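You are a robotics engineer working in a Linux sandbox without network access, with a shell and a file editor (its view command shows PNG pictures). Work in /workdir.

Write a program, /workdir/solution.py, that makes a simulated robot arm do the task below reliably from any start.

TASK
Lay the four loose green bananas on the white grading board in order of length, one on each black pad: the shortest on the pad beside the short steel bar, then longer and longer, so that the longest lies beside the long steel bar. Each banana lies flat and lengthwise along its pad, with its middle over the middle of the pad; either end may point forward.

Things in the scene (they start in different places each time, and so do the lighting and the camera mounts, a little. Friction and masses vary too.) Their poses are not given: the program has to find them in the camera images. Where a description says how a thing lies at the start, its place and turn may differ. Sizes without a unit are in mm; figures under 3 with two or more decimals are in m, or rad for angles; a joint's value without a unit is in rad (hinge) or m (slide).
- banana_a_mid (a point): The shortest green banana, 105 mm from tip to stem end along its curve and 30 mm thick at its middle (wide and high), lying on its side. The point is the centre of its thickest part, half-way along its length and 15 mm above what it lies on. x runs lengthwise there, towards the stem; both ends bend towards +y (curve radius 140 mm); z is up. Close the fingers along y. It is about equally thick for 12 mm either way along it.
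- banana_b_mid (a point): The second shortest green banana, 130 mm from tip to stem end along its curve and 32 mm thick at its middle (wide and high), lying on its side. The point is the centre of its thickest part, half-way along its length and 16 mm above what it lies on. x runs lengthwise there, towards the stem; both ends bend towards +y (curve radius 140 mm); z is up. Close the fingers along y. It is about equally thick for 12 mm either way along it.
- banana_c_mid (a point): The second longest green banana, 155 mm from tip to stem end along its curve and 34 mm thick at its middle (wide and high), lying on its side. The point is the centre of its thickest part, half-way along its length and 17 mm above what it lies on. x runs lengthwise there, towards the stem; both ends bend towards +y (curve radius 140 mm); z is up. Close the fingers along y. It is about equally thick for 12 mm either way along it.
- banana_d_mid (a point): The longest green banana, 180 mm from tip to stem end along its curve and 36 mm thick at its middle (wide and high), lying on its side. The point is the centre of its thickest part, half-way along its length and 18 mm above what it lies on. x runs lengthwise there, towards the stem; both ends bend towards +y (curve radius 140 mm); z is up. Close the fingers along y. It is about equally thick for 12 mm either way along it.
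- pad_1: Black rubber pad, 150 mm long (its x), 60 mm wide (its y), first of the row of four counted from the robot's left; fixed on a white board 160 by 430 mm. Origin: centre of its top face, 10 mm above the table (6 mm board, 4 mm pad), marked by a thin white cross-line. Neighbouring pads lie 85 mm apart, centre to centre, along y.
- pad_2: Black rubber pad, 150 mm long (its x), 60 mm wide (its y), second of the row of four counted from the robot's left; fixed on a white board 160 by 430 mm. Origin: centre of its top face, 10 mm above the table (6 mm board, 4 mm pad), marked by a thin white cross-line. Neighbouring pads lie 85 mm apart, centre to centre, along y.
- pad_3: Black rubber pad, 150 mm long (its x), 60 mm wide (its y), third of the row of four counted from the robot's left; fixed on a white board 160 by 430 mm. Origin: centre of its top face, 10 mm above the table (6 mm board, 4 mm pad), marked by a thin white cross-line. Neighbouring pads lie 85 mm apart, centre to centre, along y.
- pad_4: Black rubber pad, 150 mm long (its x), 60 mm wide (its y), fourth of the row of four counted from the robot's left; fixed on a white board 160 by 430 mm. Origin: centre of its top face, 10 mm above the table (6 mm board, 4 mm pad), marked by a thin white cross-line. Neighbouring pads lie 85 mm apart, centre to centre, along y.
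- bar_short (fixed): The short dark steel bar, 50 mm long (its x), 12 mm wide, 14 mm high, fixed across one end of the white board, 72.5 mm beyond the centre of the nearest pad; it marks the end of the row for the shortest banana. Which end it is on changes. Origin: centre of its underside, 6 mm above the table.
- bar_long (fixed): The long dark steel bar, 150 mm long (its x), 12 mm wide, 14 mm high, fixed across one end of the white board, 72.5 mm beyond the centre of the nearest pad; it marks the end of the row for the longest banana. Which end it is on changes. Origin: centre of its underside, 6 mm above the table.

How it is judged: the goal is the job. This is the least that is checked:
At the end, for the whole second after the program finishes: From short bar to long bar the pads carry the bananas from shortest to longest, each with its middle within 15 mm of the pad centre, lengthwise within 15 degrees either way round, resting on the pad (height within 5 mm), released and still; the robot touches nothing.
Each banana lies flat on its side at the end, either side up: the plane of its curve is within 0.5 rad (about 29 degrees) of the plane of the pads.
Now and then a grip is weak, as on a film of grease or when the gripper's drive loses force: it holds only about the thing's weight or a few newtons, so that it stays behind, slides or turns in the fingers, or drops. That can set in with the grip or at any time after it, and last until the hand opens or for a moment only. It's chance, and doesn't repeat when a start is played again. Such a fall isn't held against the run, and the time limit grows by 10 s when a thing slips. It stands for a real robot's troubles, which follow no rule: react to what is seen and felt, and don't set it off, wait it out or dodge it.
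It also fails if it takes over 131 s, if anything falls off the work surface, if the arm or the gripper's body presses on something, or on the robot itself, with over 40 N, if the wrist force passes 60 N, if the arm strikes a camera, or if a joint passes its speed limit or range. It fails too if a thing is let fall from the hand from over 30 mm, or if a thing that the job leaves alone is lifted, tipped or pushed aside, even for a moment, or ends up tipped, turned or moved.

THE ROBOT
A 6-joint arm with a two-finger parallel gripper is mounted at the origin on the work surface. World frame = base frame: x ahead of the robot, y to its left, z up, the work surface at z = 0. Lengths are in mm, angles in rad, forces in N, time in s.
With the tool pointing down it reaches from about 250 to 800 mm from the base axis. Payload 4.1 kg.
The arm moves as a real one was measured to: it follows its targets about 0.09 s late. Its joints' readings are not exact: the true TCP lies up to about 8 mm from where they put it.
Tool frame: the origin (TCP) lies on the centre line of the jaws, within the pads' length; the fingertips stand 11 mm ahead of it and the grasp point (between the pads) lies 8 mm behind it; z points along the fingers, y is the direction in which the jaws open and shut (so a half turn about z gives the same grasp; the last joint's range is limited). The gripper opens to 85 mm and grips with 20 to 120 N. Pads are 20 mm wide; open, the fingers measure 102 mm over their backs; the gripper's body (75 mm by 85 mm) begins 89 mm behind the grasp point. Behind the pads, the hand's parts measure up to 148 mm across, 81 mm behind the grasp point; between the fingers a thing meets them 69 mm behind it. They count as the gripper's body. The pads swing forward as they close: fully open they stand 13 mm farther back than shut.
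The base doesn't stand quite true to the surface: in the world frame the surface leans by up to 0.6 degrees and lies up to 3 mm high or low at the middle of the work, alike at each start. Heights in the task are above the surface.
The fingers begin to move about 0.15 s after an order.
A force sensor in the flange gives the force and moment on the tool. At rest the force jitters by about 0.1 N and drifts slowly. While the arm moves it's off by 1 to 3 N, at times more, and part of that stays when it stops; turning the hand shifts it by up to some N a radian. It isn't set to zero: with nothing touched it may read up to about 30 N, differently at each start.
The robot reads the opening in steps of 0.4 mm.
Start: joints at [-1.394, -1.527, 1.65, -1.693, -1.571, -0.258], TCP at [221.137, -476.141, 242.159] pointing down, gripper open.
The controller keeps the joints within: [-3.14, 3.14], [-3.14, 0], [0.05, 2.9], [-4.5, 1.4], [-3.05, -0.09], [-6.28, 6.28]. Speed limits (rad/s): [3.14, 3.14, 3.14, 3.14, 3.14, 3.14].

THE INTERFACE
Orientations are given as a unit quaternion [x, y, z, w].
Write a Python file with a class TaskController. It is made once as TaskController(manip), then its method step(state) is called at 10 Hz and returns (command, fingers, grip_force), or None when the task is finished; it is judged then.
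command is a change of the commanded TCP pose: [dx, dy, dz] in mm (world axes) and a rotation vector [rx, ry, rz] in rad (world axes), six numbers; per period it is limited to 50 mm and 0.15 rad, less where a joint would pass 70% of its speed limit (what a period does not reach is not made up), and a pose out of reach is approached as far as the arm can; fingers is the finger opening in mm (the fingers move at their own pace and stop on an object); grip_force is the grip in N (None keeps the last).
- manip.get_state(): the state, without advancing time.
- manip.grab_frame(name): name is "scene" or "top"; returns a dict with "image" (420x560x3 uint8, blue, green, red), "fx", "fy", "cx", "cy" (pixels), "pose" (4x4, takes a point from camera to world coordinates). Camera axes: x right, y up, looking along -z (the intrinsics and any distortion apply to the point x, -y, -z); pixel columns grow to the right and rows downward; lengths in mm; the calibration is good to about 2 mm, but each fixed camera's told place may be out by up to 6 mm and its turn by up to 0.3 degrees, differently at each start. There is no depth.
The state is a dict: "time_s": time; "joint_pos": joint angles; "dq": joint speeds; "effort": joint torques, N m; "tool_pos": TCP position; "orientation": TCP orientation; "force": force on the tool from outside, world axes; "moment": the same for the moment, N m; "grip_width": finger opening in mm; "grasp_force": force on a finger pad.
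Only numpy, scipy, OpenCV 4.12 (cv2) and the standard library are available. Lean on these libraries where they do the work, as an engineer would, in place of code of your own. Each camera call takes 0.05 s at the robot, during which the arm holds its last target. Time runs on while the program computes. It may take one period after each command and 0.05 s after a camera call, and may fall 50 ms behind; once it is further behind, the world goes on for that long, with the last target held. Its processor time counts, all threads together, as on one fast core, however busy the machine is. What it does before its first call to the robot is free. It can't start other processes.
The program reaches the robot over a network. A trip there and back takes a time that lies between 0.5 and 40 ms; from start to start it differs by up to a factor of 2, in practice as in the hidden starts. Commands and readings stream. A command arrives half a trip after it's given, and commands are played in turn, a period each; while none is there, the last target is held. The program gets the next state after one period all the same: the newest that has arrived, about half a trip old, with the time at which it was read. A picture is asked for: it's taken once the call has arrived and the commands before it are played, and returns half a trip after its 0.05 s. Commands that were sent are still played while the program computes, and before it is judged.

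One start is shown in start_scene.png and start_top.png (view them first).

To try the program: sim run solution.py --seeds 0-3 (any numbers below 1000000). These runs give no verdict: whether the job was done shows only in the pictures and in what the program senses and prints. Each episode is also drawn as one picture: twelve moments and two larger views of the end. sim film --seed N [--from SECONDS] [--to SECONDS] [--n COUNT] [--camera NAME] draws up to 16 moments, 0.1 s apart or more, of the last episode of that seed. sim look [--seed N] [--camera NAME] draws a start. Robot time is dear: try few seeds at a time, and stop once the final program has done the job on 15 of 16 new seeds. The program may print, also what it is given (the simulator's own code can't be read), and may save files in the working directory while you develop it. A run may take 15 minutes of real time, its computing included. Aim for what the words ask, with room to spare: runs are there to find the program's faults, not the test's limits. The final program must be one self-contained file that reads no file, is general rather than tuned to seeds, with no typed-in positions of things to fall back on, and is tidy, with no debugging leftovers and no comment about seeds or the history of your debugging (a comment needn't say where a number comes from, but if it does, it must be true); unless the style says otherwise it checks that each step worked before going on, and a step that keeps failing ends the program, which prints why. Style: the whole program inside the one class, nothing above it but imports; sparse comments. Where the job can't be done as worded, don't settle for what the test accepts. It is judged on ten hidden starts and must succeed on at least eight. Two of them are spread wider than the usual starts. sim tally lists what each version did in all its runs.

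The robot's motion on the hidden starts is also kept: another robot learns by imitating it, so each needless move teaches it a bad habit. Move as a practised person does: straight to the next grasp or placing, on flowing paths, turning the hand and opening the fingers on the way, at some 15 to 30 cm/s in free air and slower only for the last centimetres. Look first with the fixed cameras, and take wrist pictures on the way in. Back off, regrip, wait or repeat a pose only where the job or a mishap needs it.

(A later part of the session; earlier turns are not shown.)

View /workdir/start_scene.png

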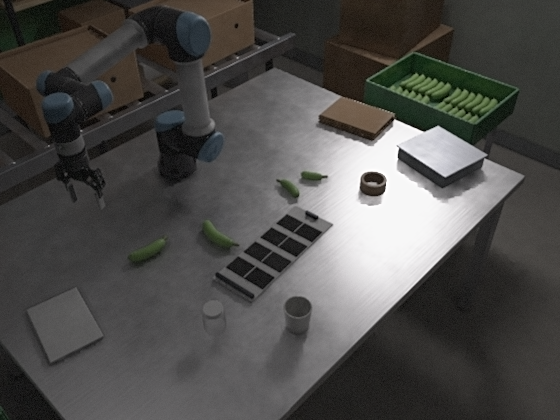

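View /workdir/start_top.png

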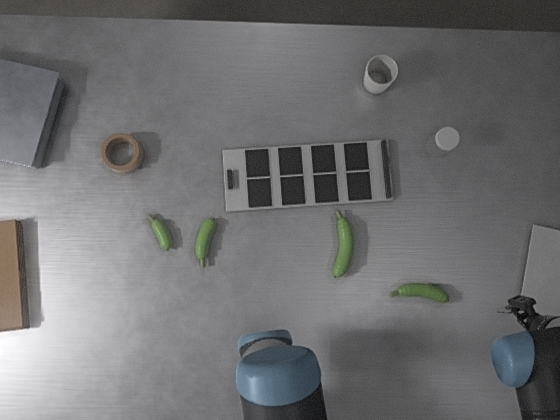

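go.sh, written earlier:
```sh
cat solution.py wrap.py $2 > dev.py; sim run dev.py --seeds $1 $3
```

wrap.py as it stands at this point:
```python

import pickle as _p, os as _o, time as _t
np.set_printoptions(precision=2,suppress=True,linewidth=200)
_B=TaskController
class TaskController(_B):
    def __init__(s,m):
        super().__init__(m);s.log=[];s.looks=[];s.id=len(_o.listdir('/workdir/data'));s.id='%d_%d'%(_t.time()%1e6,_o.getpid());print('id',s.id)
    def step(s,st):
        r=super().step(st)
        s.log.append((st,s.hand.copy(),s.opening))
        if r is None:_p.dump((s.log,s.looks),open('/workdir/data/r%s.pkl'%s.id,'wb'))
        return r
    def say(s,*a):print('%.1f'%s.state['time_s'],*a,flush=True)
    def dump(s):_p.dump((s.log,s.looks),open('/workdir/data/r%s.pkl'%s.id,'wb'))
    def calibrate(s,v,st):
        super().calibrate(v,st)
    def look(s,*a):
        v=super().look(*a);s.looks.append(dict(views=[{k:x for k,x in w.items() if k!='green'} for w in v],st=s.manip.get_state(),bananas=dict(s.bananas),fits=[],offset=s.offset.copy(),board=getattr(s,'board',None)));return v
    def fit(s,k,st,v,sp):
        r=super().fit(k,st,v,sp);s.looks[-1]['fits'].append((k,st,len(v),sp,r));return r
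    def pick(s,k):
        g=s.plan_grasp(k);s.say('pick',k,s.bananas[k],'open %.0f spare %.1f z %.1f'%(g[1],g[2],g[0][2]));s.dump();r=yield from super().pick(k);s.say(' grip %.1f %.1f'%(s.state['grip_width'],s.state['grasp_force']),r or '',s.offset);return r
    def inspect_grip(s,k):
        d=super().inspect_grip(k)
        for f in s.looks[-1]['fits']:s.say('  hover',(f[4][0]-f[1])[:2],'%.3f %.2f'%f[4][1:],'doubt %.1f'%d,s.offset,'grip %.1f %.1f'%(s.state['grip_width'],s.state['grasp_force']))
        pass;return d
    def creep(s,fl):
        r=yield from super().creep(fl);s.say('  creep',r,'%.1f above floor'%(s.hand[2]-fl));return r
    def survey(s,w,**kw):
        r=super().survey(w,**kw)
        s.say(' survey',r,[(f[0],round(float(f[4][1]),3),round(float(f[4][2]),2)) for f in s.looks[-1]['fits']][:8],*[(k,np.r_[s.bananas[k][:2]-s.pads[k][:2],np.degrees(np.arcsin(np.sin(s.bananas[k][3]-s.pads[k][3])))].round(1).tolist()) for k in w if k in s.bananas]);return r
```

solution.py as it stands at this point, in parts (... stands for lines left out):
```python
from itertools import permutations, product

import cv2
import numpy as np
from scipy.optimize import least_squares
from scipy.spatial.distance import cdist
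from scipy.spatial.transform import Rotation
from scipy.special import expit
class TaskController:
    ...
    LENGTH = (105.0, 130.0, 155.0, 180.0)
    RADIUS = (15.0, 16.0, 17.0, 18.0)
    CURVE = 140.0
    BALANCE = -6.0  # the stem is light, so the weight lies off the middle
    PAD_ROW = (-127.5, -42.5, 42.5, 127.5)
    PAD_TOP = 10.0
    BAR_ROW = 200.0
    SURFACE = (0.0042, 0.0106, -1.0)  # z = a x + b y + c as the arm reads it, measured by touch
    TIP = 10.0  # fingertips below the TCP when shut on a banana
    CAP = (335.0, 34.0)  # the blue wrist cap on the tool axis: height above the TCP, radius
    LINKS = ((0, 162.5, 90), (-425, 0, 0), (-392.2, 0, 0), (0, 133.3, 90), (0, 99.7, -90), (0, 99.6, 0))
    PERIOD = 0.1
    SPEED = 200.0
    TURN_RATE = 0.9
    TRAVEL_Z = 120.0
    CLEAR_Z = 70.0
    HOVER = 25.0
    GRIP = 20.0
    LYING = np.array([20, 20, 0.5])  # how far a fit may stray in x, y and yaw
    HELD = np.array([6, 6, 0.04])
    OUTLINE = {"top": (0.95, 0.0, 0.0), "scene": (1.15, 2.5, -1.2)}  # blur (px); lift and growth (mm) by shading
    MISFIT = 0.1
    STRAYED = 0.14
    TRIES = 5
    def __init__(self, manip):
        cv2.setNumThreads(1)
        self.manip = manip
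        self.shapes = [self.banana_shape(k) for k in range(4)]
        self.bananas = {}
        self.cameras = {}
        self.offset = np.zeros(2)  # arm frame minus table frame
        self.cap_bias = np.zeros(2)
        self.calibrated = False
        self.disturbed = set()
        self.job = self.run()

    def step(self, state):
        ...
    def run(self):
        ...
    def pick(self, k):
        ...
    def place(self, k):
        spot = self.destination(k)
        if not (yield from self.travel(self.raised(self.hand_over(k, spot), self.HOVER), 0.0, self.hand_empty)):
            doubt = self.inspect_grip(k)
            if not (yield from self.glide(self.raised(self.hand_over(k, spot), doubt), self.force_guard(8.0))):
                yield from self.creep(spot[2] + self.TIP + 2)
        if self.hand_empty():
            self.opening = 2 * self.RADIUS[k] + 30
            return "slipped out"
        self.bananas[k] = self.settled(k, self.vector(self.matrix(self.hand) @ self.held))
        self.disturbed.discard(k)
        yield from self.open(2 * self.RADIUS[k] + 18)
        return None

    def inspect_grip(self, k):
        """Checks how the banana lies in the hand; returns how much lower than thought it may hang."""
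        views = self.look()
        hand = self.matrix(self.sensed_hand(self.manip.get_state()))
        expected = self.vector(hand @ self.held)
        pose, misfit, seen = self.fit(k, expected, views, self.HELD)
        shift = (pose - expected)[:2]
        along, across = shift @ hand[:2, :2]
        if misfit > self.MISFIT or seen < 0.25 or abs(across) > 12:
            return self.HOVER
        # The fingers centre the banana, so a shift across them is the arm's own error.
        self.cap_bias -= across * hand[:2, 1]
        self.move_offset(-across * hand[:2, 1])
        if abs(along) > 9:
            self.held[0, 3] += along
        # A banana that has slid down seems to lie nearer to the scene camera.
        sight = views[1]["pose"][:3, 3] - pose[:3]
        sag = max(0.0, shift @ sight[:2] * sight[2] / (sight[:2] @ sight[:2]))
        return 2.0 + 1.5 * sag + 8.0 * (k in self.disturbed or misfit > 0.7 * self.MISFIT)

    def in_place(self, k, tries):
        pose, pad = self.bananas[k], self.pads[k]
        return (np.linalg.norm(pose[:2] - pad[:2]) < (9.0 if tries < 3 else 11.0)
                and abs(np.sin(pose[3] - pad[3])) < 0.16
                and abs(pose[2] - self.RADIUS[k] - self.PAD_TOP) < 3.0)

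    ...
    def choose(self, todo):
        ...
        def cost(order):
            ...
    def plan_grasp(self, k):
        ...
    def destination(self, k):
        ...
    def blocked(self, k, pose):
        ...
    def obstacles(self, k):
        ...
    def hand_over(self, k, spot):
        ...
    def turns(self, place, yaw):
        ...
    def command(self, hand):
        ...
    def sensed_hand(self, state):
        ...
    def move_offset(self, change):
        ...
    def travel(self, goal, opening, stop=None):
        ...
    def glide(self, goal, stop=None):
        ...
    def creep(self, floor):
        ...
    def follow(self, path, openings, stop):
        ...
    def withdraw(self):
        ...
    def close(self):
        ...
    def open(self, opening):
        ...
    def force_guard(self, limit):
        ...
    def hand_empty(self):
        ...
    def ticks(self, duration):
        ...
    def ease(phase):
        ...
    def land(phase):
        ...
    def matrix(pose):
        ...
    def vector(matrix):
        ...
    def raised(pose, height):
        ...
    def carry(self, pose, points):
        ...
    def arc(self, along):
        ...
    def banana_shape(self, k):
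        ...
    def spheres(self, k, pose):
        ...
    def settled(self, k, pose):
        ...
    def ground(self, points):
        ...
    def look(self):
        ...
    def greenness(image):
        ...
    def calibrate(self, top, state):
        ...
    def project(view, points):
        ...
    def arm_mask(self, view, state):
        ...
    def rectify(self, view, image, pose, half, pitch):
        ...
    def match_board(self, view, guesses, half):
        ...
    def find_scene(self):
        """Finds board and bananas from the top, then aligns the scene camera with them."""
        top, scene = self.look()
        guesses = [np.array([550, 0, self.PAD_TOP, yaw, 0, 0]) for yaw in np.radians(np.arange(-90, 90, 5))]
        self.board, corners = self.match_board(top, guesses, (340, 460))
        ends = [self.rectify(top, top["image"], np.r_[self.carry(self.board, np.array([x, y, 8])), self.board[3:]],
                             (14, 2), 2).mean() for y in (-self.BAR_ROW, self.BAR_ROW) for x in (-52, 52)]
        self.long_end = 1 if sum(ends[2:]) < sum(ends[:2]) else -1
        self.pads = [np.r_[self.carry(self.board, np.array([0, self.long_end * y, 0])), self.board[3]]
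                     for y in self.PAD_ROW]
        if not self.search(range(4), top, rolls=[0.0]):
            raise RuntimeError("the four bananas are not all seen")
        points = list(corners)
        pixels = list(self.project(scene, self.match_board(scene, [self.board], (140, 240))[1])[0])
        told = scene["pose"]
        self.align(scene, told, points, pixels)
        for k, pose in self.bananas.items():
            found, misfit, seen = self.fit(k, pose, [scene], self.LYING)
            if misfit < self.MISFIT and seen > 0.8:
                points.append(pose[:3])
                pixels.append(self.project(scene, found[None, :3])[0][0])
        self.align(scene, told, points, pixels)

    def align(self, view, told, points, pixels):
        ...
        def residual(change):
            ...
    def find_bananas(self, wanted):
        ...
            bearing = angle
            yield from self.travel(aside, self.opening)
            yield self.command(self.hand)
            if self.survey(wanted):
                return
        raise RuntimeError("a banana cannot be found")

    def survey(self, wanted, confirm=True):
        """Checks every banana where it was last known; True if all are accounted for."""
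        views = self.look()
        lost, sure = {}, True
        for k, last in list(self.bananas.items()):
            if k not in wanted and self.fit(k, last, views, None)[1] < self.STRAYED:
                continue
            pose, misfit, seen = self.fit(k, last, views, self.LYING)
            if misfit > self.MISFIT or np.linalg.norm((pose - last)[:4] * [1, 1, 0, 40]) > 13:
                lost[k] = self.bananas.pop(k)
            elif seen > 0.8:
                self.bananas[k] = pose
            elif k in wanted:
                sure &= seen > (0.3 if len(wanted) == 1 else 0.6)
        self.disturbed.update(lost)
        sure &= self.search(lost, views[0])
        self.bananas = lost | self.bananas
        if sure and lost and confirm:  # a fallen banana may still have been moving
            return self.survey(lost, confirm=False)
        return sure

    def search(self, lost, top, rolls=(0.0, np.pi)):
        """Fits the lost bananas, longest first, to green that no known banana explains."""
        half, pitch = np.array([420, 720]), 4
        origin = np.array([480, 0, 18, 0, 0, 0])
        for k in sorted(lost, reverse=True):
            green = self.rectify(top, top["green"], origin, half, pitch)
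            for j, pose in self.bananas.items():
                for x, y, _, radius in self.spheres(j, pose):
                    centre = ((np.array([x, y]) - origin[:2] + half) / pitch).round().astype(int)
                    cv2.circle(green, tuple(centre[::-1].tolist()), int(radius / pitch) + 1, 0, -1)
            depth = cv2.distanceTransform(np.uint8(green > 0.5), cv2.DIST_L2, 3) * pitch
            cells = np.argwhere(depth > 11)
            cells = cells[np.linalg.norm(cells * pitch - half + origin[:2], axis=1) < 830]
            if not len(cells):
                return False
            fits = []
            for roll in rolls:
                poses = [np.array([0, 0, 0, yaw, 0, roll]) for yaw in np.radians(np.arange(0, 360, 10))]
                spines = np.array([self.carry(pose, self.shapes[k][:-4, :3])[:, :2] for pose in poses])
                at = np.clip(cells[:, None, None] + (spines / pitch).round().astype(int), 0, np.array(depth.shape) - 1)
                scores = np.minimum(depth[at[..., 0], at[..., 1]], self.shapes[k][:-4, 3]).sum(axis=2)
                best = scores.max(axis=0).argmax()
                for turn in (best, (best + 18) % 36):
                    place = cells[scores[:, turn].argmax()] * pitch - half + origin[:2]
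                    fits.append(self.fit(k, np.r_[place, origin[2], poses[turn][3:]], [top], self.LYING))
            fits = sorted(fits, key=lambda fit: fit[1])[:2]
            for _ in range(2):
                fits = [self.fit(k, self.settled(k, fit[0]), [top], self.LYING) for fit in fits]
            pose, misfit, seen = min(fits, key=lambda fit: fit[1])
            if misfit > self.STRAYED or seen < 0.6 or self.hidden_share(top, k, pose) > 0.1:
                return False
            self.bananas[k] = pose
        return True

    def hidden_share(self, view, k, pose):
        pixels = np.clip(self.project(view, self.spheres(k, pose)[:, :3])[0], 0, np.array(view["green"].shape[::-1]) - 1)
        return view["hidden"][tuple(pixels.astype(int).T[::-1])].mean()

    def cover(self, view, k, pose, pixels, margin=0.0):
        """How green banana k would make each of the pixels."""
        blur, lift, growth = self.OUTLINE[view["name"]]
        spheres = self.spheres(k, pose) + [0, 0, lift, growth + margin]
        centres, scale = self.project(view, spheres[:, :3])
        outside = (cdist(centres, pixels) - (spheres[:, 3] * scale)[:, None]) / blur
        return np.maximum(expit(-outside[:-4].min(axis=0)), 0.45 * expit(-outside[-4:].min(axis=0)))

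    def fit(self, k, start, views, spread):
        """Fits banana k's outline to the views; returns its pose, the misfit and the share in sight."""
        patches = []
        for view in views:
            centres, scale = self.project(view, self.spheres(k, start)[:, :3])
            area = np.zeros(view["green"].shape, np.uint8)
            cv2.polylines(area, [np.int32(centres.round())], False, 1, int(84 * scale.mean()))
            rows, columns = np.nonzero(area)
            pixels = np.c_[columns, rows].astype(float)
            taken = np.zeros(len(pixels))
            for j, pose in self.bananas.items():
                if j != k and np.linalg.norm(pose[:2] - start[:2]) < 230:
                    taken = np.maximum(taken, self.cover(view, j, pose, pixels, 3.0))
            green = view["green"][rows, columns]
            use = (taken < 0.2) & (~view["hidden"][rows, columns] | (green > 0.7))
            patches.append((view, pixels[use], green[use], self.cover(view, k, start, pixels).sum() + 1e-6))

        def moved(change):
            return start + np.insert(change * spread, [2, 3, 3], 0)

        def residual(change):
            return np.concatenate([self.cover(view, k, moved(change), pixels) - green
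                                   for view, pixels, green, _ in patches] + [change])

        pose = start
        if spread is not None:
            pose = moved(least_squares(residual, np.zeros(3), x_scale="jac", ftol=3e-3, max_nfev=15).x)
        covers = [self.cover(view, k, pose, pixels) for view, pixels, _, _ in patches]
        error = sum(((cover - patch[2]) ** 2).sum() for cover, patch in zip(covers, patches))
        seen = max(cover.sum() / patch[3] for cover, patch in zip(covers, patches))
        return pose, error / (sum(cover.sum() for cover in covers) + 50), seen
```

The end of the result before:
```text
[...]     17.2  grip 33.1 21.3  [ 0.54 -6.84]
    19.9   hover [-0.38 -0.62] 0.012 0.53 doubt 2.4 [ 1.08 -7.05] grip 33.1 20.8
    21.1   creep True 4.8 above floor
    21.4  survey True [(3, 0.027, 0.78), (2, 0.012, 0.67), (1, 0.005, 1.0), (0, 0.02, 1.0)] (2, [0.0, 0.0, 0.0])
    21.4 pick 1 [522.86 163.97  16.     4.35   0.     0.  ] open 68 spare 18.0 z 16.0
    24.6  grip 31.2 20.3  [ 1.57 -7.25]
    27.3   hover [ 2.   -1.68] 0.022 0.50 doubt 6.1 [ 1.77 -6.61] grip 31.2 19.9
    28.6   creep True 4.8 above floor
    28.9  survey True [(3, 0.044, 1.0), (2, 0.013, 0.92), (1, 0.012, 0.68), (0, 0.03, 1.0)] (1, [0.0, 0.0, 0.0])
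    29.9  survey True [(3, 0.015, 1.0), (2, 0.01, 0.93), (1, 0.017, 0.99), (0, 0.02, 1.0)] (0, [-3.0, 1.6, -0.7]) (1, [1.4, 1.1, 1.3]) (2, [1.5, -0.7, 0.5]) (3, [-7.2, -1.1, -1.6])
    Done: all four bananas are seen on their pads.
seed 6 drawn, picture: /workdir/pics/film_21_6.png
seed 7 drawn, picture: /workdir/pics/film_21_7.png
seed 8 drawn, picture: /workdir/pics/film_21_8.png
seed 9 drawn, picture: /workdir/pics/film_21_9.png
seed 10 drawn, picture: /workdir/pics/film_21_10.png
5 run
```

```bash
cd /workdir; python3 - <<'E'
s=open('solution.py').read()
def rep(a,b):
    global s
    assert s.count(a)==1,a
    s=s.replace(a,b)
def between(a,b,new):
    global s
    i=s.index(a);j=s.index(b,i);s=s[:i]+new+s[j:]
between("        shift = (pose - expected)[:2]","    def in_place",'''        along, across = (pose - expected)[:2] @ hand[:2, :2]
        if misfit > self.MISFIT or seen < 0.25 or abs(across) > 12:
            return self.HOVER
        self.held[0, 3] += 0.8 * along
        # The fingers centre the banana, so a shift across them is the arm's own error,
        # or the banana has slid down and only seems nearer to the scene camera.
        self.cap_bias -= 0.4 * across * hand[:2, 1]
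        self.move_offset(-0.7 * across * hand[:2, 1])
        sight = views[1]["pose"][:3, 3] - pose[:3]
        sag = np.clip(across * sight[2] / (sight[:2] @ hand[:2, 1]), 0, 12)
        return 2.0 + 1.3 * sag + 8.0 * (k in self.disturbed or misfit > 0.8 * self.MISFIT)

''')
rep("self.cap_bias = np.zeros(2)","self.cap_bias = np.array([0.0, -3.5])  # the TCP does not hang quite plumb below the cap")
open('solution.py','w').write(s)
E
cat > x2.py <<'E'

_C=TaskController
class TaskController(_C):
    def place(s,k):
        if not hasattr(s,'n'): s.n=0;s.rng=np.random.default_rng(int(abs(s.board[0])*1000));s.done=set()
        if k in s.done or len(s.done)==0 or len(s.done)>2:
            s.done.add(k);return (yield from super().place(k))
        s.done.add(k)
        xy=s.carry(s.board,np.array([s.rng.uniform(-80,30),0,0]))[:2]
        j=[j for j in s.bananas if j!=k and s.in_place(j,0)]
        y=s.long_end*s.PAD_ROW[s.rng.choice(j)] if j else 0
        y=y+s.rng.uniform(-45,45) if s.rng.random()<.7 else s.rng.uniform(-210,210)
        xy=s.carry(s.board,np.array([s.rng.uniform(-70,20),y,0]))[:2]
        spot=np.r_[xy,52,s.hand[3]+s.rng.uniform(-1.2,1.2)]
        s.say('INJECT',spot)
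        if (yield from s.travel(s.hand_over(k,spot),0.,s.hand_empty)):return 'slipped out'
        yield from s.open(2*s.RADIUS[k]+30)
        return 'was dropped on purpose'
E
sh go.sh 11-14 x2.py | cut -c1-260
```

```text
seed 11: ran (33.54 s, 0.92 s of it while the program computed)
  peaks (forces smoothed over 0.04 s; joint_speed as a share of its limit): {'wrist_N': 15.03, 'joint_speed': 0.49}
  printed:
    id 216161_30789
    0.0 pick 1 [ 414.56 -332.14   16.      2.91    0.      0.  ] open 68 spare 18.0 z 16.0
    3.4  grip 31.2 20.5  [ 6.43 -7.18]
    6.4   hover [-2.16 -0.99] 0.018 0.55 doubt 4.7 [ 8.81 -4.87] grip 31.2 20.2
    7.8   creep True 4.0 above floor
    8.1  survey True [(3, 0.014, 1.0), (2, 0.013, 1.0), (1, 0.028, 0.62), (0, 0.014, 1.0)] (1, [0.0, 0.0, 0.0])
    8.1 pick 0 [447.44 339.7   15.     0.94   0.     0.  ] open 66 spare 18.0 z 16.0
    11.8  grip 29.3 19.6  [ 9.11 -4.84]
    11.8 INJECT [647.25 -20.32  52.    -0.11]
    The 105 mm banana was dropped on purpose; looking again.
    15.8  survey False [(3, 0.017, 1.0), (2, 0.015, 1.0), (1, 0.222, 0.98), (0, 0.618, 1.0)] (0, [-214.5, 238.3, 62.0]) (1, [0.0, 0.0, 0.0]) (2, [-224.6, 265.0, -13.9]) (3, [-175.2, -19.4, 81.4])
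    18.7  survey True [(1, 0.018, 1.0), (0, 0.036, 1.0), (3, 0.015, 1.0), (2, 0.015, 1.0)] (1, [-1.0, 0.3, 0.1]) (0, [-16.1, -146.8, 11.7])
    18.7  survey True [(1, 0.018, 1.0), (0, 0.036, 1.0), (3, 0.015, 1.0), (2, 0.015, 1.0)] (0, [-16.1, -146.8, 11.7]) (1, [-1.0, 0.3, 0.1]) (2, [-224.4, 265.0, -14.0]) (3, [-175.6, -20.4, 81.0])
    18.7 pick 3 [ 450.34 -171.4    18.      1.27    0.      0.  ] open 72 spare 18.0 z 16.0
    21.7  grip 35.4 20.7  [ 8.1  -5.48]
    21.7 INJECT [636.83 -41.4   52.    -2.21]
    The 180 mm banana was dropped on purpose; looking again.
    24.8  survey False [(1, 0.25, 0.96), (0, 0.924, 0.99), (3, 0.66, 0.88), (2, 0.011, 1.0)] (0, [-16.1, -146.8, 11.7]) (1, [-1.0, 0.3, 0.1]) (2, [-224.3, 264.9, -14.0]) (3, [-175.6, -20.4, 81.0])
    27.6  survey False [(1, 0.305, 1.0), (0, 1.002, 1.07), (3, 0.767, 1.0), (2, 0.016, 1.0), (3, 0.336, 1.0), (3, 0.408, 1.0), (3, 0.337, 1.0), (3, 0.406, 1.0)] (0, [-16.1, -146.8, 11.7]) (1, [-1.0, 0.3, 0.1]) (2, [-224.3, 265.0, -14.0]) (3, [-175.6, -20.4, 81
    32.0  survey False [(1, 0.306, 1.0), (0, 1.003, 1.07), (3, 0.765, 1.0), (2, 0.017, 1.0), (3, 0.333, 1.0), (3, 0.407, 1.0), (3, 0.334, 1.0), (3, 0.403, 1.0)] (0, [-16.1, -146.8, 11.7]) (1, [-1.0, 0.3, 0.1]) (2, [-224.3, 265.0, -14.0]) (3, [-175.6, -20.4, 81
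    Stopped: a banana cannot be found
seed 12: ran (22.56 s, 0.86 s of it while the program computed)
  peaks (forces smoothed over 0.04 s; joint_speed as a share of its limit): {'wrist_N': 12.82, 'joint_speed': 0.43}
  printed:
    id 216161_30791
    0.0 pick 0 [ 511.99 -208.5    15.      2.71    0.      0.  ] open 66 spare 18.0 z 16.0
    4.1  grip 29.3 20.1  [  2.58 -10.98]
    5.9   hover [1.68 0.85] 0.062 0.50 doubt 2.0 [ 2.46 -9.62] grip 29.3 19.8
    7.0   creep True 4.5 above floor
    7.3  survey True [(3, 0.021, 0.98), (2, 0.016, 1.0), (1, 0.032, 1.0), (0, 0.008, 0.63)] (0, [0.0, 0.0, 0.0])
    7.3 pick 3 [451.48 -85.51  18.     4.48   0.     0.  ] open 72 spare 18.0 z 16.0
    10.7  grip 35.0 20.8  [ 3.09 -9.64]
    10.7 INJECT [ 653.82 -101.08   52.      1.26]
    The 180 mm banana was dropped on purpose; looking again.
    13.7  survey False [(3, 0.713, 0.89), (2, 0.016, 1.0), (1, 0.033, 1.0), (0, 0.509, 1.11)] (0, [0.0, 0.0, 0.0]) (1, [-256.6, 421.8, -57.7]) (2, [-167.4, 102.2, -51.2]) (3, [-220.4, -246.9, -82.4])
    16.5  survey False [(3, 0.766, 1.0), (0, 0.75, 1.01), (2, 0.019, 1.0), (1, 0.033, 1.0), (3, 0.107, 1.0), (3, 0.283, 1.0), (3, 0.114, 1.0), (3, 0.282, 1.0)] (0, [0.0, 0.0, 0.0]) (1, [-256.5, 421.9, -57.7]) (2, [-167.4, 102.2, -51.1]) (3, [-12.5, -262.3, -75
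    20.9  survey False [(3, 0.353, 0.72), (0, 0.75, 1.01), (2, 0.019, 1.0), (1, 0.034, 1.0), (3, 0.103, 1.0), (3, 0.275, 1.0), (3, 0.109, 1.0), (3, 0.286, 1.0)] (0, [0.0, 0.0, 0.0]) (1, [-256.4, 421.8, -57.8]) (2, [-167.4, 102.3, -51.1]) (3, [-12.4, -262.3, -7
    Stopped: a banana cannot be found
seed 13: ran (31.57 s, 0.97 s of it while the program computed)
  peaks (forces smoothed over 0.04 s; joint_speed as a share of its limit): {'wrist_N': 19.66, 'joint_speed': 0.42}
  printed:
    id 216161_30794
    0.0 pick 2 [ 421.22 -357.3    17.      5.03    0.      0.  ] open 70 spare 18.0 z 16.0
    3.5  grip 33.1 20.9  [ -4.5  -10.31]
    7.0   hover [-3.86 -1.06] 0.016 0.59 doubt 4.4 [-4.19 -8.01] grip 33.1 20.6
    8.4   creep True 4.0 above floor
    8.7  survey True [(3, 0.025, 1.0), (2, 0.013, 0.55), (1, 0.017, 1.0), (0, 0.062, 1.0)] (2, [0.0, 0.0, -0.0])
    8.7 pick 1 [429.36 202.39  16.     3.85   0.     0.  ] open 68 spare 18.0 z 16.0
    11.4  grip 31.2 19.8  [-4.24 -8.33]
    11.4 INJECT [614.62 246.05  52.     0.83]
    The 130 mm banana was dropped on purpose; looking again.
    14.3  survey False [(3, 0.019, 1.0), (2, 0.006, 1.0), (1, 0.517, 0.88), (0, 0.026, 1.01)] (0, [-143.5, 71.3, 75.8]) (1, [-184.9, 159.8, -44.6]) (2, [-1.6, -0.3, -0.4]) (3, [-221.1, -352.3, -55.0])
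    16.6  survey True [(1, 0.049, 1.0), (3, 0.016, 1.0), (2, 0.005, 1.0), (0, 0.018, 1.0)] (1, [-1.1, 204.9, -45.1])
    16.6  survey True [(1, 0.049, 1.0), (3, 0.016, 1.0), (2, 0.005, 1.0), (0, 0.018, 1.0)] (0, [-143.5, 71.5, 74.9]) (1, [-1.1, 204.9, -45.1]) (2, [-0.8, -0.1, 0.4]) (3, [-221.0, -352.0, -55.0])
    16.6 pick 0 [464.46  29.3   15.     1.76   0.     0.  ] open 66 spare 18.0 z 16.0
    20.2  grip 29.3 19.8  [-4.24 -8.33]
    20.2 INJECT [618.33 156.97  52.     2.45]
    The 105 mm banana was dropped on purpose; looking again.
    23.2  survey False [(1, 0.217, 0.97), (3, 0.024, 1.0), (2, 0.202, 1.05), (0, 0.447, 0.88), (2, 0.007, 0.18), (2, 0.011, 0.18), (2, 0.007, 0.18), (2, 0.016, 0.19)] (0, [-143.5, 71.5, 74.9]) (1, [-1.1, 204.9, -45.1]) (2, [-0.8, -0.1, 0.4]) (3, [-221.1, -352.
    25.7  survey False [(1, 0.163, 1.0), (2, 0.237, 1.02), (0, 0.652, 1.0), (3, 0.016, 1.0), (2, 0.225, 1.0), (2, 0.328, 1.0), (2, 0.228, 1.0), (2, 0.338, 1.0)] (0, [-143.5, 71.5, 74.9]) (1, [-1.1, 204.9, -45.1]) (2, [-0.8, -0.1, 0.4]) (3, [-221.1, -352.1, -55
    30.0  survey False [(1, 0.163, 1.0), (2, 0.239, 1.02), (0, 0.652, 1.0), (3, 0.016, 1.0), (2, 0.225, 1.0), (2, 0.332, 1.0), (2, 0.228, 1.0), (2, 0.343, 1.0)] (0, [-143.5, 71.5, 74.9]) (1, [-1.1, 204.9, -45.1]) (2, [-0.8, -0.1, 0.4]) (3, [-221.1, -352.1, -55
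    Stopped: a banana cannot be found
seed 14: ran (20.87 s, 0.57 s of it while the program computed)
  peaks (forces smoothed over 0.04 s; joint_speed as a share of its limit): {'wrist_N': 9.68, 'joint_speed': 0.48}
  printed:
    id 216161_30792
    0.0 pick 3 [ 566.98 -377.26   18.      0.64    0.      0.  ] open 72 spare 18.0 z 16.0
    4.0  grip 35.4 20.8  [  1.97 -14.6 ]
    5.9   hover [-0.15 -2.47] 0.013 0.57 doubt 6.5 [  3.52 -11.7 ] grip 35.0 21.6
    6.7   creep True 9.9 above floor
    7.0  survey True [(3, 0.009, 0.58), (2, 0.011, 1.0), (1, 0.009, 1.0), (0, 0.015, 1.0)] (3, [0.0, 0.0, 0.0])
    7.0 pick 0 [ 405.86 -230.28   15.      5.72    0.      0.  ] open 66 spare 18.0 z 16.0
    9.7  grip 29.3 20.1  [  3.42 -12.59]
    9.7 INJECT [ 615.24 -180.47   52.     -3.2 ]
    The 105 mm banana was dropped on purpose; looking again.
    12.8  survey False [(3, 0.141, 0.91), (2, 0.01, 1.0), (1, 0.009, 1.0), (0, 0.473, 1.0)] (0, [-166.7, -300.9, -38.8]) (1, [-196.8, 396.4, -25.3]) (2, [-216.8, 316.6, 43.6]) (3, [0.0, 0.0, 0.0])
    15.2  survey False [(3, 0.092, 1.01), (0, 0.656, 1.0), (2, 0.01, 1.0), (1, 0.009, 1.0)] (0, [-166.7, -300.9, -38.8]) (1, [-196.8, 396.3, -25.3]) (2, [-216.8, 316.6, 43.7]) (3, [2.4, 1.5, 1.0])
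    19.4  survey False [(0, 0.656, 1.0), (3, 0.093, 1.0), (2, 0.01, 1.0), (1, 0.011, 1.0)] (0, [-166.7, -300.9, -38.8]) (1, [-196.7, 396.4, -25.3]) (2, [-216.8, 316.6, 43.7]) (3, [2.5, 1.4, 1.0])
    Stopped: a banana cannot be found
seed 11 drawn, picture: /workdir/pics/film_25_11.png
seed 12 drawn, picture: /workdir/pics/film_25_12.png
seed 13 drawn, picture: /workdir/pics/film_25_13.png
seed 14 drawn, picture: /workdir/pics/film_25_14.png
4 run
```

```bash
cd /workdir; cat > t7.py <<'E'
import pickle,numpy as np,cv2,glob,sys
from solution import TaskController as T
rows=[]
for f in sys.argv[1:]:
    log,looks=pickle.load(open(glob.glob('data/r*%s*'%f)[0],'rb'));v,w=looks[-1]['views']
    g=lambda im:np.dstack([np.uint8(255*T.greenness(im))]*3)
    rows.append(cv2.resize(np.hstack([v['image'][110:220,190:400],g(v['image'])[110:220,190:400],w['image'][200:310,170:380]]),None,fx=3,fy=3,interpolation=cv2.INTER_CUBIC))
cv2.imwrite('m.png',np.vstack(rows))
E
python3 t7.py 30789 30791 30794 30792
```

View /workdir/m.png

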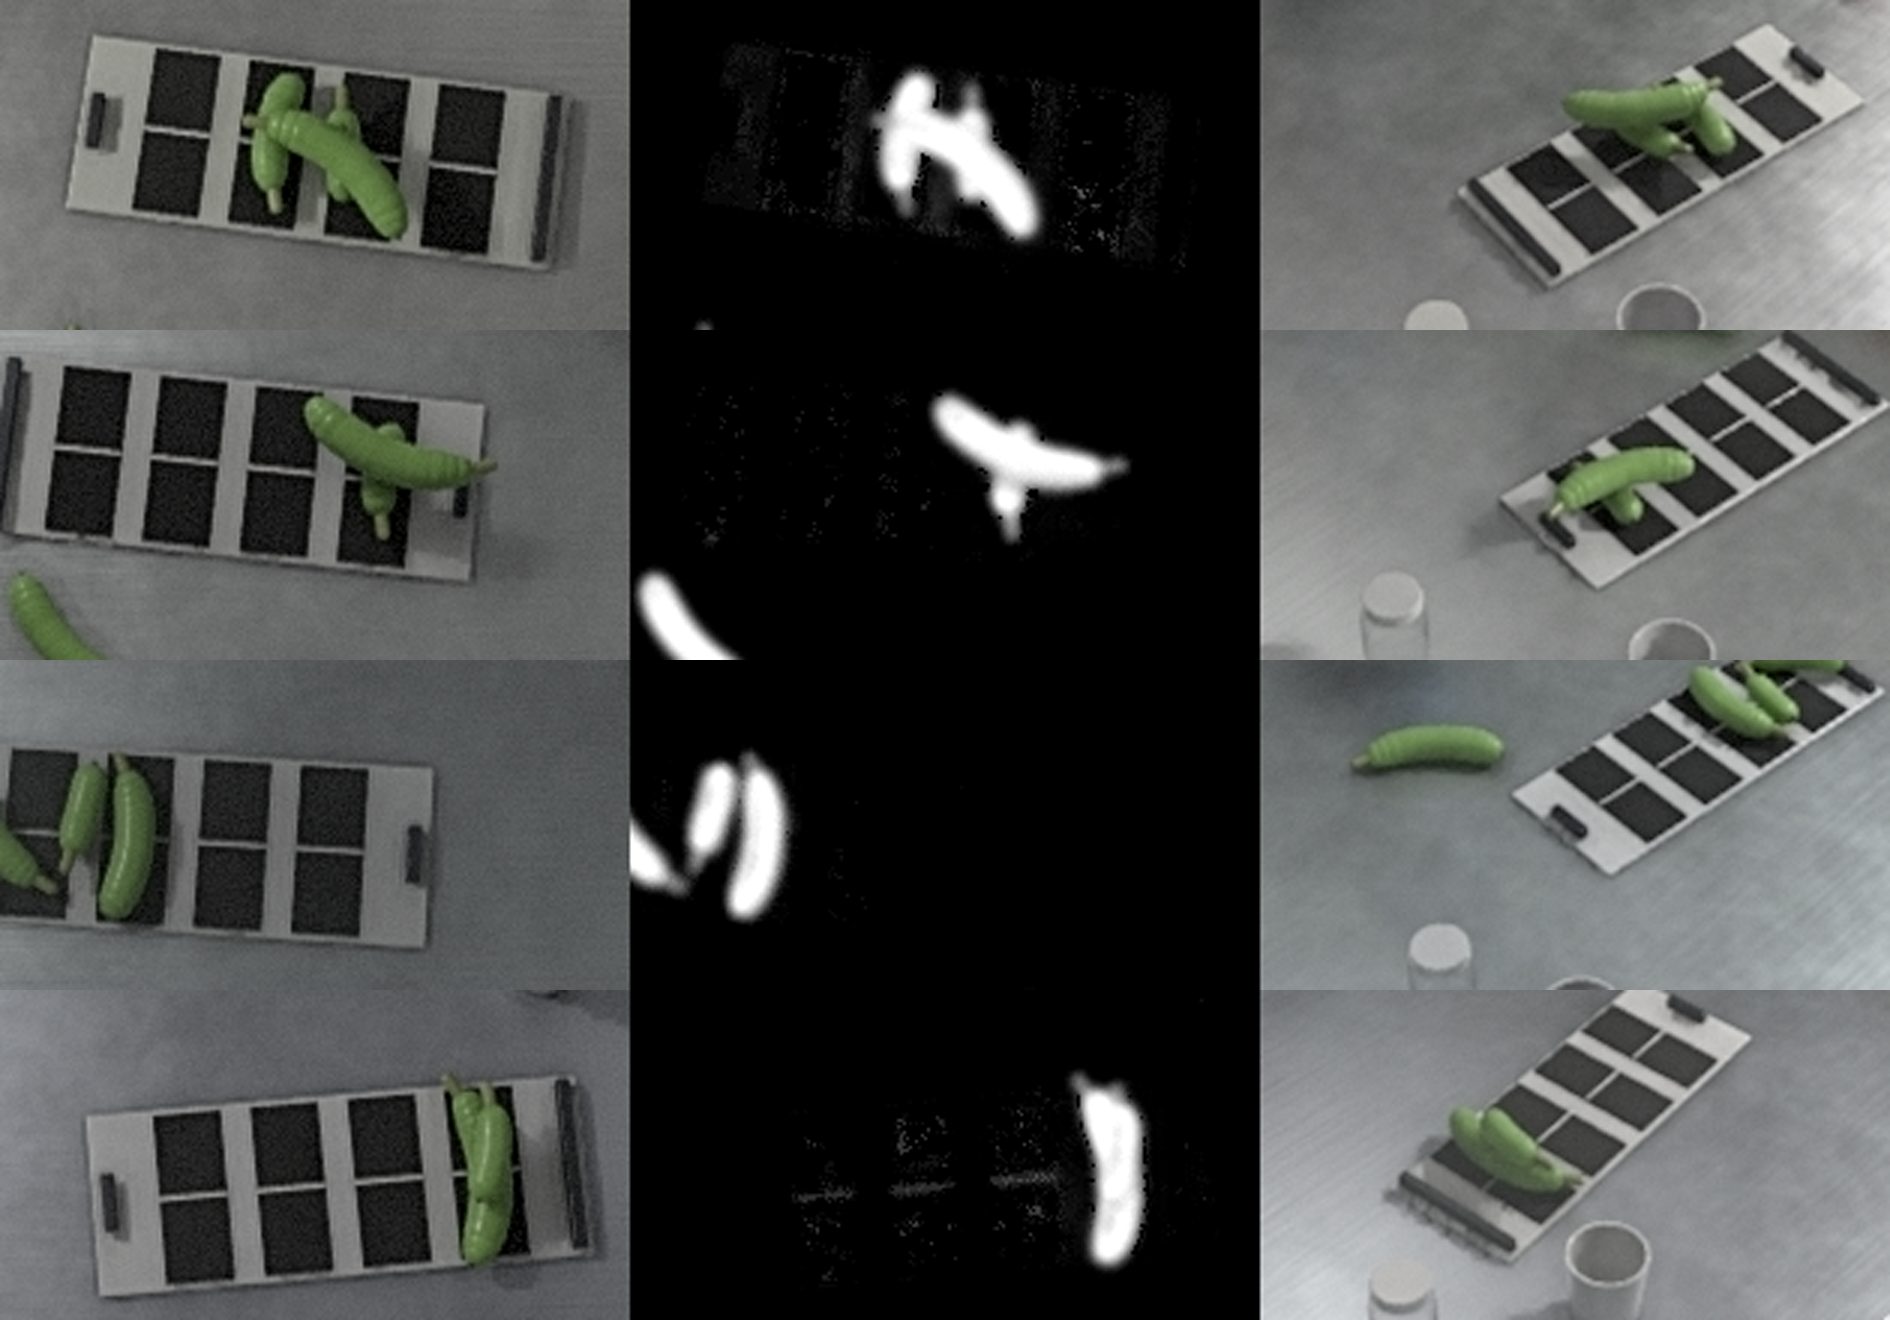

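```bash
cd /workdir; python3 - <<'E'
s=open('solution.py').read()
def rep(a,b):
    global s
    assert s.count(a)==1,a
    s=s.replace(a,b)
def between(a,b,new):
    global s
    i=s.index(a);j=s.index(b,i);s=s[:i]+new+s[j:]
rep("from itertools","from collections import namedtuple\nfrom itertools")
rep("    TRIES = 5\n",'''    TRIES = 5

    # misfit: all disagreement with the pictures; missing: only the green that should be there and is not
    Fit = namedtuple("Fit", "pose misfit missing seen")
''')
rep("pose, misfit, seen = self.fit(k, expected, views, self.HELD)","pose, misfit, _, seen = self.fit(k, expected, views, self.HELD)")
rep("found, misfit, seen = self.fit(k, pose, [scene]","found, misfit, _, seen = self.fit(k, pose, [scene]")
rep("self.search(range(4), top,","self.search(range(4), [top],")
between("    def survey(","    def hidden_share",'''    def survey(self, wanted, confirm=True):
        """Checks every banana where it was last known; True if all are accounted for."""
        views = self.look()
        lost, sure = {}, True
        for k, last in list(self.bananas.items()):
            before = self.fit(k, last, views)
            if k not in wanted and before.misfit < self.STRAYED:
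                continue
            found = self.fit(k, last, views, self.LYING)
            if found.misfit < self.MISFIT and np.linalg.norm((found.pose - last)[:4] * [1, 1, 0, 40]) < 13:
                if found.seen > 0.8:
                    self.bananas[k] = found.pose
            elif before.missing > self.MISFIT / 2:
                lost[k] = self.bananas.pop(k)
                continue
            sure &= k not in wanted or found.seen > (0.3 if len(wanted) == 1 else 0.6)
        self.disturbed.update(lost)
        sure &= self.search(lost, views)
        self.bananas = lost | self.bananas
        if sure and lost and confirm:  # a fallen banana may still have been moving
            return self.survey(lost, confirm=False)
        return sure

    def search(self, lost, views, rolls=(0.0, np.pi)):
        """Finds the lost bananas, longest first, in green that no known banana explains."""
        top = views[0]
        for k in sorted(lost, reverse=True):
            fits = [self.fit(k, start, [top], self.LYING) for start in self.candidates(k, top, rolls)]
            fits = sorted(fits, key=lambda fit: fit.misfit)[:2]
            for _ in range(2):
                fits = [self.fit(k, self.settled(k, fit.pose), views if fit.seen < 0.8 else [top], self.LYING)
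                        for fit in fits]
            best = min(fits, key=lambda fit: fit.misfit, default=None)
            if not best or best.missing > self.MISFIT or best.seen < 0.3 or self.hidden_share(top, k, best.pose) > 0.1:
                return False
            self.bananas[k] = best.pose
        return all(self.fit(k, self.bananas[k], [top]).misfit < 2 * self.STRAYED for k in lost)

    def candidates(self, k, top, rolls):
        """Rough poses, both ways round, that lie within the green and take up most of its unexplained part."""
        half, pitch = np.array([420, 720]), 4
        origin = np.array([480, 0, 18, 0, 0, 0])
        green = self.rectify(top, top["green"], origin, half, pitch)
        depth = cv2.distanceTransform(np.uint8(green > 0.5), cv2.DIST_L2, 3) * pitch
        for x, y, _, radius in self.obstacles(k):
            centre = ((np.array([x, y]) - origin[:2] + half) / pitch).round().astype(int)
            cv2.circle(green, centre[::-1].tolist(), int(radius / pitch) + 1, 0, -1)
        gain = np.minimum(depth / self.RADIUS[k], 1) + cv2.blur(green, (7, 7))
        cells = np.argwhere(depth > 11)
        cells = cells[np.linalg.norm(cells * pitch - half + origin[:2], axis=1) < 830]
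        for roll in rolls if len(cells) else ():
            turns = [np.array([0, 0, 0, yaw, 0, roll]) for yaw in np.radians(np.arange(0, 360, 10))]
            spines = np.array([self.carry(turn, self.shapes[k][:-4, :3])[:, :2] for turn in turns])
            at = np.clip(cells[:, None, None] + (spines / pitch).round().astype(int), 0, np.array(depth.shape) - 1)
            scores = gain[at[..., 0], at[..., 1]].sum(axis=2)
            best = scores.max(axis=0).argmax()
            for turn in (best, (best + 18) % 36):
                yield origin + turns[turn] + np.r_[cells[scores[:, turn].argmax()] * pitch - half, 0, 0, 0, 0]

''')
rep("def fit(self, k, start, views, spread):\n        \"\"\"Fits banana k's outline to the views; returns its pose, the misfit and the share in sight.\"\"\"","def fit(self, k, start, views, spread=None):\n        \"\"\"Fits banana k's outline to the views or, without a spread, only rates the start.\"\"\"")
i=s.index("        error = sum(((cover")
s=s[:i]+'''        errors = np.concatenate([cover - patch[2] for cover, patch in zip(covers, patches)])
        size = sum(cover.sum() for cover in covers) + 50
        seen = max(cover.sum() / patch[3] for cover, patch in zip(covers, patches))
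        return self.Fit(pose, (errors ** 2).sum() / size, (errors[errors > 0] ** 2).sum() / size, seen)
'''
open('solution.py','w').write(s)
w=open('wrap.py').read()
w=w.replace("def fit(s,k,st,v,sp):","def fit(s,k,st,v,sp=None):").replace("(k,st,len(v),sp,r)","(k,st,len(v),sp,(r[0],r[1],r[3],r[2]))").replace("f[4][1:],","f[4][1:3],")
w=w.replace("[(f[0],round(float(f[4][1]),3),round(float(f[4][2]),2)) for f in s.looks[-1]['fits']][:8]","' '.join('%d:%.2f/%.2f/%.1f'%(f[0],f[4][1],f[4][3],f[4][2]) for f in s.looks[-1]['fits'][:8])")
open('wrap.py','w').write(w)
E
cat > rep2.py <<'E'
import pickle,numpy as np,cv2,glob,sys,time
from solution import TaskController as T
np.set_printoptions(precision=2,suppress=True,linewidth=170)
class M:
    def grab_frame(s,n):return {k:x for k,x in s.L['views'][n=='scene'].items()}
    def get_state(s):return s.L['st']
rows=[]
for f in sorted(glob.glob('data/r216161*')):
    log,looks=pickle.load(open(f,'rb'));m=M();m.L=looks[0];c=T(m);c.step(log[0][0]);print(f)
    c.bananas=dict(looks[-3]['bananas'])
    for L in looks[-3:]:
        m.L=L;c.offset=L['offset'].copy();c.hand[2]=500;t=time.process_time();r=c.survey(range(4));print(' ',r,time.process_time()-t,c.disturbed)
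        if r:break
    V=c.look();row=[]
    for k,p in c.bananas.items():print('   ',k,p,np.array(c.fit(k,p,V)[1:]),c.plan_grasp(k))
    print('choose',c.choose([k for k in range(4) if not c.in_place(k,0)]))
    for v,o in zip(V,([150,110],[170,190])):
        Z=4;im=cv2.warpAffine(v['image'],np.float32([[Z,0,-Z*o[0]],[0,Z,-Z*o[1]]]),(980,440))
        for k,p in c.bananas.items():
            sp=c.spheres(k,p);uv,s=c.project(v,sp[:,:3]);z=np.zeros(im.shape[:2],np.uint8)
            for u,rr in zip(uv,s*sp[:,3]):cv2.circle(z,tuple(((u-o)*Z).astype(int).tolist()),int(rr*Z),1,-1)
            cv2.drawContours(im,cv2.findContours(z,0,1)[0],-1,[(0,0,255),(255,0,0),(0,255,255),(255,0,255)][k],1)
        row.append(im)
    rows.append(np.hstack(row))
cv2.imwrite('m.png',np.vstack(rows))
E
OMP_NUM_THREADS=1 python3 rep2.py
```

View /workdir/m.png

```text
data/r216161_30789.pkl
  False 0.20935870300000003 {3}
  True 0.2740460669999999 {3}
    3 [628.77 -38.88  53.53   0.92   0.     0.  ] [0.03 0.   0.52] (array([582.51, -77.9 ,  51.53,   0.48,   0.  ,   0.  ]), 72.0, 18.0)
    1 [648.92  17.62  26.     3.     0.     0.  ] [0.03 0.   0.58] (array([683.49,   7.95,  26.  ,   2.74,   0.  ,   0.  ]), 42.0, np.float64(-0.28977529929540324))
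    0 [645.84 -45.34  25.     0.06   0.     0.  ] [0.07 0.01 0.61] (array([639.85, -45.59,  26.  ,   0.02,   0.  ,   0.  ]), 40.0, np.float64(-18.0))
    2 [413.63 198.09  17.     5.9    0.     0.  ] [0.02 0.   1.  ] (array([408.12, 200.46,  16.  ,  -0.43,   0.  ,   0.  ]), 70.0, 18.0)
choose 3
data/r216161_30791.pkl
  False 0.22949487599999996 {3}
  True 0.2767048619999999 {3}
    3 [651.9  -98.87  53.93   4.37   0.     0.  ] [0.02 0.01 0.72] (array([683.95, -47.53,  51.93,  -2.35,   0.  ,   0.  ]), 72.0, 18.0)
    2 [495.77 179.04  17.     3.93   0.     0.  ] [0.02 0.   1.  ] (array([500.09, 183.21,  16.  ,  -2.39,   0.  ,   0.  ]), 70.0, 18.0)
    1 [397.96 414.12  16.     4.05   0.     0.  ] [0.03 0.   1.  ] (array([401.76, 418.76,  16.  ,  -2.28,   0.  ,   0.  ]), 68.0, 18.0)
    0 [645.76 -92.31  25.     3.04  -0.     0.  ] [0.03 0.   0.39] (array([651.72, -93.05,  26.  ,   3.  ,   0.  ,   0.  ]), 40.0, np.float64(-18.0))
choose 3
data/r216161_30792.pkl
  False 0.2421365080000002 {0}
  True 0.323428029 {0}
    0 [ 613.78 -176.81   56.93   -0.14   -0.04    0.  ] [0.06 0.01 0.35] (array([ 607.87, -175.83,   57.69,   -0.19,    0.  ,    0.  ]), 40.0, np.float64(-18.0))
    3 [ 602.95 -181.41   28.      0.13    0.      0.  ] [0.02 0.01 0.7 ] (array([ 542.68, -175.94,   26.  ,   -0.31,    0.  ,    0.  ]), 56.0, np.float64(9.426600133808538))
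    2 [374.38 218.21  17.     0.87   0.     0.  ] [0.01 0.   1.  ] (array([370.42, 213.7 ,  16.  ,   0.83,   0.  ,   0.  ]), 70.0, 18.0)
    1 [385.06 382.42  16.     5.95   0.     0.  ] [0.01 0.   1.  ] (array([379.43, 384.5 ,  16.  ,  -0.38,   0.  ,   0.  ]), 68.0, 18.0)
choose 0
data/r216161_30794.pkl
  False 0.22759973600000016 {0}
  True 0.2738966430000005 {0}
    0 [634.66 174.29  21.     2.84   0.     3.14] [0.04 0.   0.99] (array([623.83, 178.14,  23.  ,   2.76,   0.  ,   0.  ]), 40.0, np.float64(2.440383886374171))
    1 [613.11 247.51  24.9    3.85  -0.1    0.  ] [0.05 0.01 1.  ] (array([606.53, 241.43,  25.8 ,  -2.36,   0.  ,   0.  ]), 62.0, np.float64(13.753716431670442))
    3 [ 405.69 -139.97   18.      4.03    0.      0.  ] [0.02 0.01 1.  ] (array([ 409.58, -135.4 ,   16.  ,   -2.3 ,    0.  ,    0.  ]), 72.0, 18.0)
    2 [619.76 127.23  27.    -0.07   0.     0.  ] [0.01 0.   1.  ] (array([603.27, 129.31,  26.  ,  -0.18,   0.  ,   0.  ]), 44.0, 5.0)
choose 1
```

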